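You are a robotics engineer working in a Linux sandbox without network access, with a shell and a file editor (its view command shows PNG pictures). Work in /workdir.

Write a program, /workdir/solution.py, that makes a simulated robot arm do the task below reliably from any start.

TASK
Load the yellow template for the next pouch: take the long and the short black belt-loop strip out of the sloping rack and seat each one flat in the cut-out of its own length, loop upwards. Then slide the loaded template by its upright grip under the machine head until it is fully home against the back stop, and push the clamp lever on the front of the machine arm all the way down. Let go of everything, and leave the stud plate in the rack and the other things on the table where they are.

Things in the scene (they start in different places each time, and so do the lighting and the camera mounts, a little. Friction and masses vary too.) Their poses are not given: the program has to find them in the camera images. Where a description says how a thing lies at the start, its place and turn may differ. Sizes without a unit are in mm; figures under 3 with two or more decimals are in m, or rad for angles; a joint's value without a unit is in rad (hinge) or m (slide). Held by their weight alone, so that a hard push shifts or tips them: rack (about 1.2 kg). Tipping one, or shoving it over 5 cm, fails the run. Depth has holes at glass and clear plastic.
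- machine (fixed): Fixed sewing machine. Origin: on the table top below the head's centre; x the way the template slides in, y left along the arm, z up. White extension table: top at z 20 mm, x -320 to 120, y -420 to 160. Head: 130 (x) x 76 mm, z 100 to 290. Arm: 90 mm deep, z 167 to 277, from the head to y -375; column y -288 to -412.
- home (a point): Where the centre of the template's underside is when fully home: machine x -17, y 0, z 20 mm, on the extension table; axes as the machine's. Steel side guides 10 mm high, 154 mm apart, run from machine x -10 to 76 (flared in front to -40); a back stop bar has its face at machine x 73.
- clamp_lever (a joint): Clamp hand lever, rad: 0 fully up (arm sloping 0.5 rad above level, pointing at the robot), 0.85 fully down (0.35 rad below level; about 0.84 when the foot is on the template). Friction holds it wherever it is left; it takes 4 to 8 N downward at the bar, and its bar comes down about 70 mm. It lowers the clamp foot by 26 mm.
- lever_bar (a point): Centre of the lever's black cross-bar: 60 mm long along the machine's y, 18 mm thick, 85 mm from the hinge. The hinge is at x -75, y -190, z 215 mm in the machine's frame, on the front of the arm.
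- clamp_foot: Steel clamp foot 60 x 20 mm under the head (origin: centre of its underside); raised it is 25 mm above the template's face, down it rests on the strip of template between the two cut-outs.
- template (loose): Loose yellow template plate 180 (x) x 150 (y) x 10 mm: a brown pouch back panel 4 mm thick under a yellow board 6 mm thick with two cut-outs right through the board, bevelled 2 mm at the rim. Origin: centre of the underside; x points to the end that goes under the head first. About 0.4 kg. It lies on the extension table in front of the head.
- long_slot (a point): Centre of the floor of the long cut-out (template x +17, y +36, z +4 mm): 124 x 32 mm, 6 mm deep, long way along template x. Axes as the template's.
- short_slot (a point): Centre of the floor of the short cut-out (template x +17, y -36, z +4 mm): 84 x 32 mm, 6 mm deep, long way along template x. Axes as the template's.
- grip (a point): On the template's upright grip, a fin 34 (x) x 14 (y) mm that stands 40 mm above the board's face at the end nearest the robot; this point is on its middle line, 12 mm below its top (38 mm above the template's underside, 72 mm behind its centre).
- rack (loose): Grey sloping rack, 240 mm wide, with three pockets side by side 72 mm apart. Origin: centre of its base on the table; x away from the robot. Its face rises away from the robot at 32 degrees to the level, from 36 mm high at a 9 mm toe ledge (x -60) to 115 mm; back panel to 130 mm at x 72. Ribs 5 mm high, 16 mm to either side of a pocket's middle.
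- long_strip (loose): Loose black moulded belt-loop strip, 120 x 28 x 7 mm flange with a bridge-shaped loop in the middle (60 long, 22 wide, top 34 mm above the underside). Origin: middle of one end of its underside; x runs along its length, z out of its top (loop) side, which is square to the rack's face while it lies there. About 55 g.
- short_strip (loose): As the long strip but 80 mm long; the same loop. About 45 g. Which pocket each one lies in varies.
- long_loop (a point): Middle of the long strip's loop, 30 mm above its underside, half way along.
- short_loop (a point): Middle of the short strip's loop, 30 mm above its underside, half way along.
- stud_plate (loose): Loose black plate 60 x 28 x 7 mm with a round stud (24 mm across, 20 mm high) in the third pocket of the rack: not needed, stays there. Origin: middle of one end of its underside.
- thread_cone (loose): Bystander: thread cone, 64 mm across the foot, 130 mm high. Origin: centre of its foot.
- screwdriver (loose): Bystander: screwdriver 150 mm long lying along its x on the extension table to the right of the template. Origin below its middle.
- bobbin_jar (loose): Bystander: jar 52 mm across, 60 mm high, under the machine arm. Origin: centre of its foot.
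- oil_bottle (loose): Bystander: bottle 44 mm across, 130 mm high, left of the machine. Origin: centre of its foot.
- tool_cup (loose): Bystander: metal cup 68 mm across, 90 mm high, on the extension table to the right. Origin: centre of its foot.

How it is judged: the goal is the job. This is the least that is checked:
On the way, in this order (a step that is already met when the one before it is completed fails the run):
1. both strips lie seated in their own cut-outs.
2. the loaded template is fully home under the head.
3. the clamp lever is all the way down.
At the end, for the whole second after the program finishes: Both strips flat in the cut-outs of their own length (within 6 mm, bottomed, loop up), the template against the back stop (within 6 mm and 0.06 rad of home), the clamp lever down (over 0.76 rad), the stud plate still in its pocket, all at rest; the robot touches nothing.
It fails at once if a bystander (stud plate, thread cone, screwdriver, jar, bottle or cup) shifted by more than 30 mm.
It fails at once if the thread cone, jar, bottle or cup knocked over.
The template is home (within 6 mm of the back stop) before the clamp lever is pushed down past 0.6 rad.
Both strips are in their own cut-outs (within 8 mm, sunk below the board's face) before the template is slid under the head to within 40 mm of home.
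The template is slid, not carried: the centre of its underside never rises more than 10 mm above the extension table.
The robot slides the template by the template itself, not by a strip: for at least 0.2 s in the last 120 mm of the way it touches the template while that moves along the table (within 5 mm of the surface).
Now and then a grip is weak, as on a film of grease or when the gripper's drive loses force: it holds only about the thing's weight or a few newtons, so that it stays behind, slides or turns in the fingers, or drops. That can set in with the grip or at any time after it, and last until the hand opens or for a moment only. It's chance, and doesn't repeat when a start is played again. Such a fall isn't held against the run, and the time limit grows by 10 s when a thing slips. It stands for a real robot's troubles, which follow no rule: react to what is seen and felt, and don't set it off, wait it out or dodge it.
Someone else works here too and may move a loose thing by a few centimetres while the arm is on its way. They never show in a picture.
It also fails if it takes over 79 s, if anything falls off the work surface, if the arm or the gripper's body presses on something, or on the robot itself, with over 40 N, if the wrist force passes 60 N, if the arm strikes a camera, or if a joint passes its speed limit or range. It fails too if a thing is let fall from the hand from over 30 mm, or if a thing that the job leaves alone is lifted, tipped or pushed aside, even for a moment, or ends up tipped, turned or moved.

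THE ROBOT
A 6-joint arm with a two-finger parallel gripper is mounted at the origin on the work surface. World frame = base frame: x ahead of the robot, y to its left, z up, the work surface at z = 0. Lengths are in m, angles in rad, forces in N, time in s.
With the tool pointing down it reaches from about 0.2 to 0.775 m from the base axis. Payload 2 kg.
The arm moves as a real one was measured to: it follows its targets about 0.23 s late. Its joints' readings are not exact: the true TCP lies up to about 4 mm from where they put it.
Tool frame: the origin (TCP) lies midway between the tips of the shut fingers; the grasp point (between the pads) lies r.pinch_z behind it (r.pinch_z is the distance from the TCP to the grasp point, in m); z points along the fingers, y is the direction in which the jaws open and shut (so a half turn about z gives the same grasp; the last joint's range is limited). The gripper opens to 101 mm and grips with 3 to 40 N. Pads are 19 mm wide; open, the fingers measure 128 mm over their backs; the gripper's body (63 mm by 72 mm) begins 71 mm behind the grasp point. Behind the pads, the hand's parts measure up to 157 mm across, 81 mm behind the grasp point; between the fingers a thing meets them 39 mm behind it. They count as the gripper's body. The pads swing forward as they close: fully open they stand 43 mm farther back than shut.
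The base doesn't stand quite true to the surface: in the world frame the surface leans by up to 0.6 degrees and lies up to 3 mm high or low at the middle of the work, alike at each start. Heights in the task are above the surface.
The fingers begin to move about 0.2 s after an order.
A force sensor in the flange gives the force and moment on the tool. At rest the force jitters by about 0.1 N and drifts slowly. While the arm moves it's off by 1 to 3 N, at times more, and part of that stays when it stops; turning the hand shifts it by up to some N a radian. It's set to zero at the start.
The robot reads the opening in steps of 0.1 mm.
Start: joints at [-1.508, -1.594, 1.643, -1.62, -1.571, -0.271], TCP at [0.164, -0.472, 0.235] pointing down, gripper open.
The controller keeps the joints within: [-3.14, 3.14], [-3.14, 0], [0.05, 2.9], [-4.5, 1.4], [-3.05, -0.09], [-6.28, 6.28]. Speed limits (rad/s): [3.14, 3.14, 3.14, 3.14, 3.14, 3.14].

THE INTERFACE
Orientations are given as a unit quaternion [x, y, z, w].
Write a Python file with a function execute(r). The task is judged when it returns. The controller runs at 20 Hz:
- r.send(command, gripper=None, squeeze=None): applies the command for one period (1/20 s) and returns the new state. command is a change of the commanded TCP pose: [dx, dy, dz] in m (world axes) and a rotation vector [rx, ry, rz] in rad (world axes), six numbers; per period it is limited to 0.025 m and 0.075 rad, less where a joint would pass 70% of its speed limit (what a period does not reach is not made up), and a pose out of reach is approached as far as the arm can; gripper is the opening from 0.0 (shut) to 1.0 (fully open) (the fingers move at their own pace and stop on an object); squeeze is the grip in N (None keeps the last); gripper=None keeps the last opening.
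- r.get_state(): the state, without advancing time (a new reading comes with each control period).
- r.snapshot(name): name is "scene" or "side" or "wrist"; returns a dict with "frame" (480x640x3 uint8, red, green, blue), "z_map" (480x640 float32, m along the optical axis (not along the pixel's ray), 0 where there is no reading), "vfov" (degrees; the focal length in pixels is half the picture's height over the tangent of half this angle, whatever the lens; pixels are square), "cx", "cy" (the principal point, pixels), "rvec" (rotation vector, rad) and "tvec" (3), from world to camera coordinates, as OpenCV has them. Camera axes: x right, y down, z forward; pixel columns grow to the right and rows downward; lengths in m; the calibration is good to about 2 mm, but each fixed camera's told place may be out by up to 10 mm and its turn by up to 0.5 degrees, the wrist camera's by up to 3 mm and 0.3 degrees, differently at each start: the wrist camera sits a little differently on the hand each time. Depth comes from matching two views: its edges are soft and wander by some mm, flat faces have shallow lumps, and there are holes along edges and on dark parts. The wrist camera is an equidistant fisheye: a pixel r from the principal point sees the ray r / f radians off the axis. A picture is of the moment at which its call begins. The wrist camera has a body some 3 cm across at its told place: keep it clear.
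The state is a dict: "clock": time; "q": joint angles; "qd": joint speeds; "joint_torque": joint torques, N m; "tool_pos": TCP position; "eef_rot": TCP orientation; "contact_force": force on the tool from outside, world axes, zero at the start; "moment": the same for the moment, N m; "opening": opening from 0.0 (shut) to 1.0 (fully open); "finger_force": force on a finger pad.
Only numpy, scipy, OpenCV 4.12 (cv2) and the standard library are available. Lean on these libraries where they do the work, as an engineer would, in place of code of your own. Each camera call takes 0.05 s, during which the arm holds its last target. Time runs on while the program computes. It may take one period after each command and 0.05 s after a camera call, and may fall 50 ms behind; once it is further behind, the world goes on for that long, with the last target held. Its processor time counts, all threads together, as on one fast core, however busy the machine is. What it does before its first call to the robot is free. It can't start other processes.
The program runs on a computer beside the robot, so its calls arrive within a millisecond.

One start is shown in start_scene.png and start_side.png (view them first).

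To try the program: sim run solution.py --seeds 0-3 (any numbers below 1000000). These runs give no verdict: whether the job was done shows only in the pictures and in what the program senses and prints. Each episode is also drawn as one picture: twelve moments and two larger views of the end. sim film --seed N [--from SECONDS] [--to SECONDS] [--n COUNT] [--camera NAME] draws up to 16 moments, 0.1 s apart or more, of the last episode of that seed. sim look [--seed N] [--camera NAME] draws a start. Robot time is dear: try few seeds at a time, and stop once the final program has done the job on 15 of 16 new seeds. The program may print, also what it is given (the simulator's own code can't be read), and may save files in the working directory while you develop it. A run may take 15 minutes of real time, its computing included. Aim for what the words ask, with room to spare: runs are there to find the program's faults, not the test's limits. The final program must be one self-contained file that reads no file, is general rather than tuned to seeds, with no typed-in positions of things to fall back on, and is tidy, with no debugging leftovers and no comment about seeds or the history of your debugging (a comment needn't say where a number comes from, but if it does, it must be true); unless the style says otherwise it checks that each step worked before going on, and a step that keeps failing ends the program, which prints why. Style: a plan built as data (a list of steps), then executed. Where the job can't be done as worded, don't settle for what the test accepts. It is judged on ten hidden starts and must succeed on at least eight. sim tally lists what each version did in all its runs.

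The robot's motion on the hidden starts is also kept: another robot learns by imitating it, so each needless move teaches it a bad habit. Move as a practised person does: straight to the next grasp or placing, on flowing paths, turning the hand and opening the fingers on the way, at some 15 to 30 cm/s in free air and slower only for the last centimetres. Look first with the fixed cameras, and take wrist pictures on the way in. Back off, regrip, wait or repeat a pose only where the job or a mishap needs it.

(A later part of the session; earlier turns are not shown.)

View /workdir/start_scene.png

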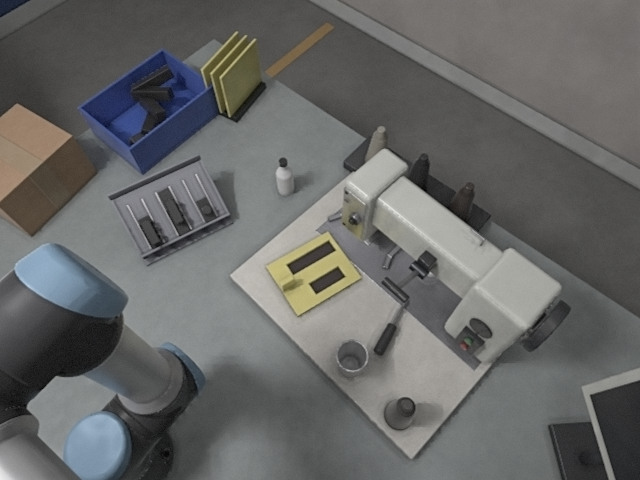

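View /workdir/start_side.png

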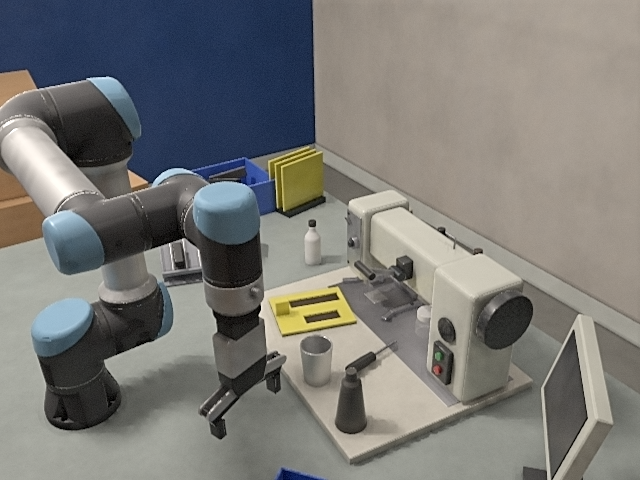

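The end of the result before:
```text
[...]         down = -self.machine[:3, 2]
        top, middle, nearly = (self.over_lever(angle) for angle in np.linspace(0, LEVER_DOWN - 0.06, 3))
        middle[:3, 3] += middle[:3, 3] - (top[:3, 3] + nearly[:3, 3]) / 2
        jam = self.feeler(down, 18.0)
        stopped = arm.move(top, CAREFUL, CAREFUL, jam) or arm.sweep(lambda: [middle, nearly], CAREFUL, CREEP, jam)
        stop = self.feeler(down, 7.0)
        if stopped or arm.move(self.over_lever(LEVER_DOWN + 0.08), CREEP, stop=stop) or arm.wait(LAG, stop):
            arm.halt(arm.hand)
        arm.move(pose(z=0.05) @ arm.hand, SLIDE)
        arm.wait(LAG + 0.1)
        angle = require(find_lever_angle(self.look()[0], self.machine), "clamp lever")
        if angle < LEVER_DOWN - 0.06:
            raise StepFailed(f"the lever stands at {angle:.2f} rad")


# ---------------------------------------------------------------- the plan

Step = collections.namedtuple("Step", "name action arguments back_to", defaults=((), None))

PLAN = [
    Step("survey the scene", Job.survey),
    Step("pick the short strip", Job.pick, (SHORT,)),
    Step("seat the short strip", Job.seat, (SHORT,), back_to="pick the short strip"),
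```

```bash
cd /workdir && sed -n 1300,1400p solution.py; time sim run solution.py --seeds 100-103
```

```text
    Step("seat the short strip", Job.seat, (SHORT,), back_to="pick the short strip"),
    Step("pick the long strip", Job.pick, (LONG,)),
    Step("seat the long strip", Job.seat, (LONG,), back_to="pick the long strip"),
    Step("grip the template", Job.grip_template),
    Step("slide the template home", Job.slide_home, back_to="grip the template"),
    Step("reach the lever", Job.reach_lever, back_to="grip the template"),
    Step("press the lever", Job.press_lever),
]


def execute(r):
    job = Job(r)
    names = [step.name for step in PLAN]
    failures = collections.Counter()
    index = 0
    while index < len(PLAN):
        step = PLAN[index]
        try:
            step.action(job, *step.arguments)
            index += 1
        except StepFailed as failure:
            failures[step.name] += 1
            print(f"Could not {step.name}: {failure}.")
            if failures[step.name] == TRIES:
                print(f"Stopping: that step failed {TRIES} times.")
                return
            index = names.index(failure.resume or step.back_to or step.name)
    print("Done: both strips seated, template home, lever down.")
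seed 100: ran (26.79 s, 0.09 s of it while the program computed)
  peaks (forces smoothed over 0.04 s; joint_speed as a share of its limit): {'wrist_N': 20.83, 'joint_speed': 0.42}
  printed:
    Done: both strips seated, template home, lever down.
seed 101: ran (27.63 s, 0.08 s of it while the program computed)
  peaks (forces smoothed over 0.04 s; joint_speed as a share of its limit): {'wrist_N': 19.06, 'joint_speed': 0.39}
  printed:
    Done: both strips seated, template home, lever down.
seed 102: ran (26.8 s)
  peaks (forces smoothed over 0.04 s; joint_speed as a share of its limit): {'wrist_N': 20.71, 'joint_speed': 0.4}
  printed:
    Done: both strips seated, template home, lever down.
seed 103: ran (28.77 s, 0.07 s of it while the program computed)
  peaks (forces smoothed over 0.04 s; joint_speed as a share of its limit): {'wrist_N': 23.12, 'joint_speed': 0.43}
  printed:
    Done: both strips seated, template home, lever down.
seed 100 drawn, picture: /workdir/pics/film_52_100.png
seed 101 drawn, picture: /workdir/pics/film_52_101.png
seed 102 drawn, picture: /workdir/pics/film_52_102.png
seed 103 drawn, picture: /workdir/pics/film_52_103.png
4 run

real	1m17.228s
user	0m0.026s
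sys	0m0.007s
```

View /workdir/pics/film_52_100.png

View /workdir/pics/film_52_103.png

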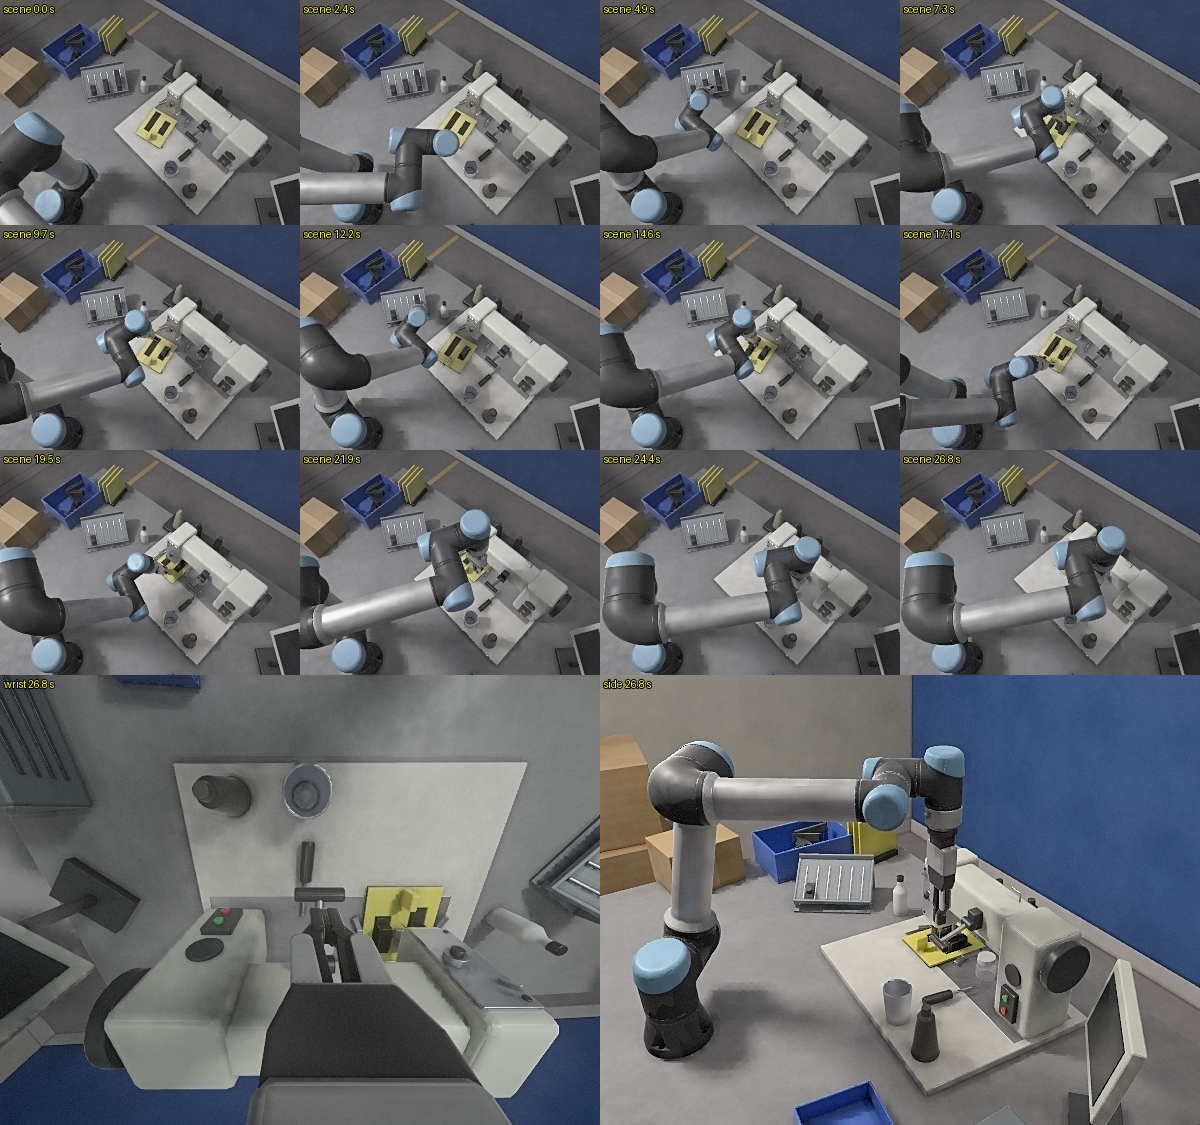

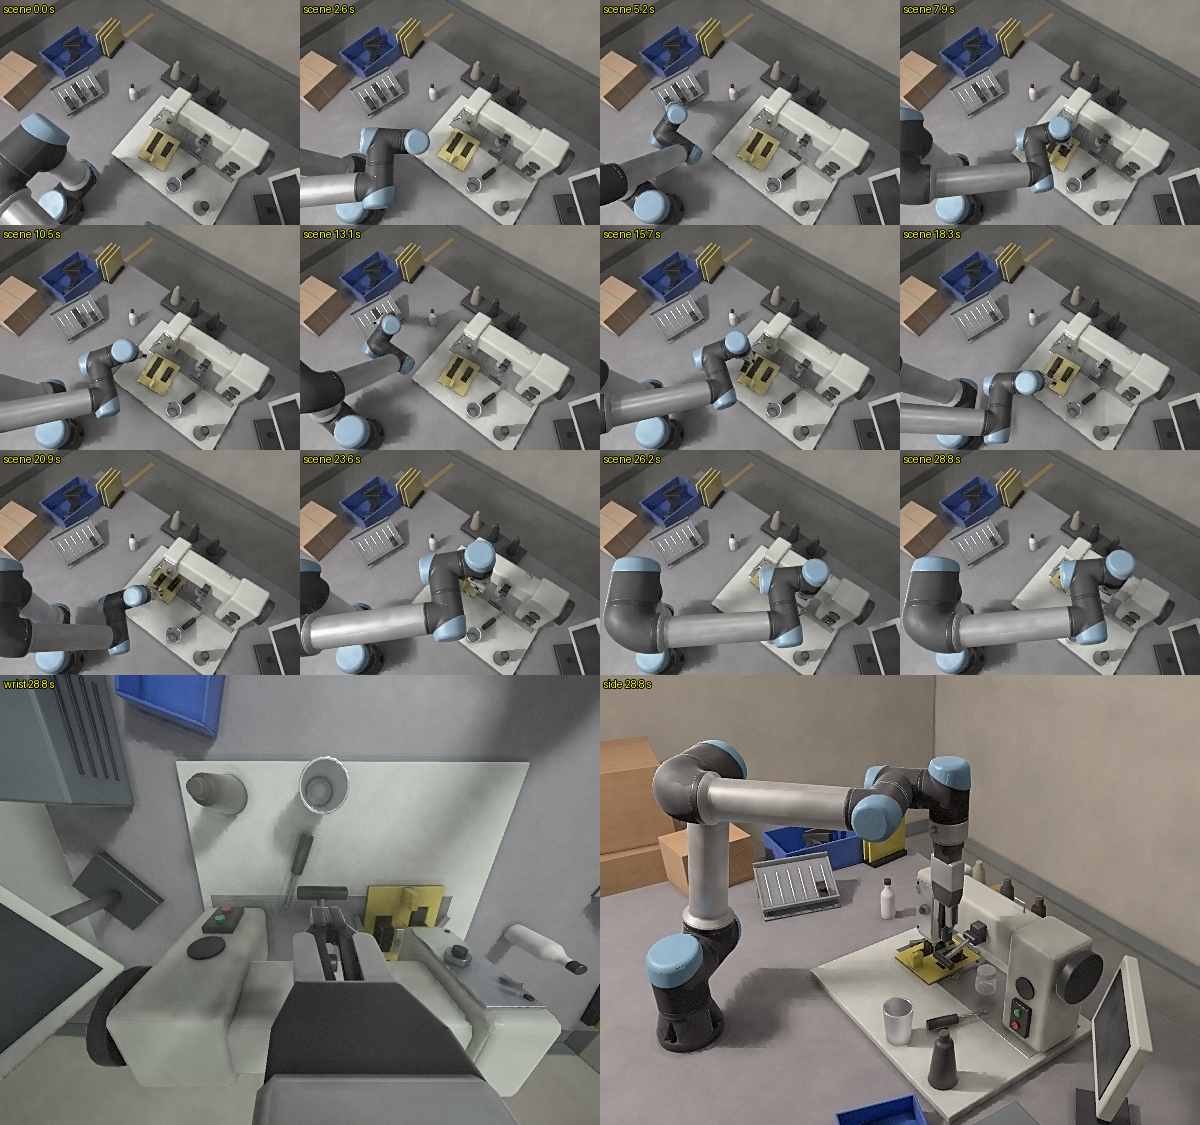

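```bash
cd /workdir && python3 dev/prof.py r4880 r680 r3387 r7366 2>&1 | tail -40
```

```bash
cd /workdir && sim run solution.py --seeds 104-107
```

```text
numpy/_core/fromnumeric.py:3860: RuntimeWarning: Mean of empty slice.
  return _methods._mean(a, axis=axis, dtype=dtype,
numpy/_core/_methods.py:136: RuntimeWarning: invalid value encountered in divide
  ret = um.true_divide(
r4880 q3max 2.49 q5 -0.84 {'fin': 19, 'loop': 8, 'bar': 47, 'bottle': 145, 'knob': 20, 'gfin': 6}
r680 q3max 2.55 q5 -0.86 {'fin': 19, 'loop': 8, 'bar': 47, 'bottle': 87, 'knob': 19, 'gfin': 6}
r3387 q3max 2.58 q5 -0.92 {'fin': 21, 'loop': 7, 'bar': 47, 'bottle': 999, 'knob': 18, 'gfin': 6}
r7366 q3max 2.49 q5 -0.82 {'fin': 17, 'loop': 9, 'bar': 47, 'bottle': 87, 'knob': 19, 'gfin': 6}
```

```text
seed 104: ran (27.12 s, 0.17 s of it while the program computed)
  peaks (forces smoothed over 0.04 s; joint_speed as a share of its limit): {'wrist_N': 16.76, 'joint_speed': 0.43}
  printed:
    Done: both strips seated, template home, lever down.
seed 105: ran (27.29 s, 0.09 s of it while the program computed)
  peaks (forces smoothed over 0.04 s; joint_speed as a share of its limit): {'wrist_N': 19.54, 'joint_speed': 0.41}
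  printed:
    Done: both strips seated, template home, lever down.
seed 106: ran (28.19 s, 0.09 s of it while the program computed)
  peaks (forces smoothed over 0.04 s; joint_speed as a share of its limit): {'wrist_N': 17.79, 'joint_speed': 0.42}
  printed:
    Done: both strips seated, template home, lever down.
seed 107: ran (27.84 s, 0.09 s of it while the program computed)
  peaks (forces smoothed over 0.04 s; joint_speed as a share of its limit): {'wrist_N': 19.82, 'joint_speed': 0.47}
  printed:
    Done: both strips seated, template home, lever down.
seed 104 drawn, picture: /workdir/pics/film_56_104.png
seed 105 drawn, picture: /workdir/pics/film_56_105.png
seed 106 drawn, picture: /workdir/pics/film_56_106.png
seed 107 drawn, picture: /workdir/pics/film_56_107.png
4 run
```

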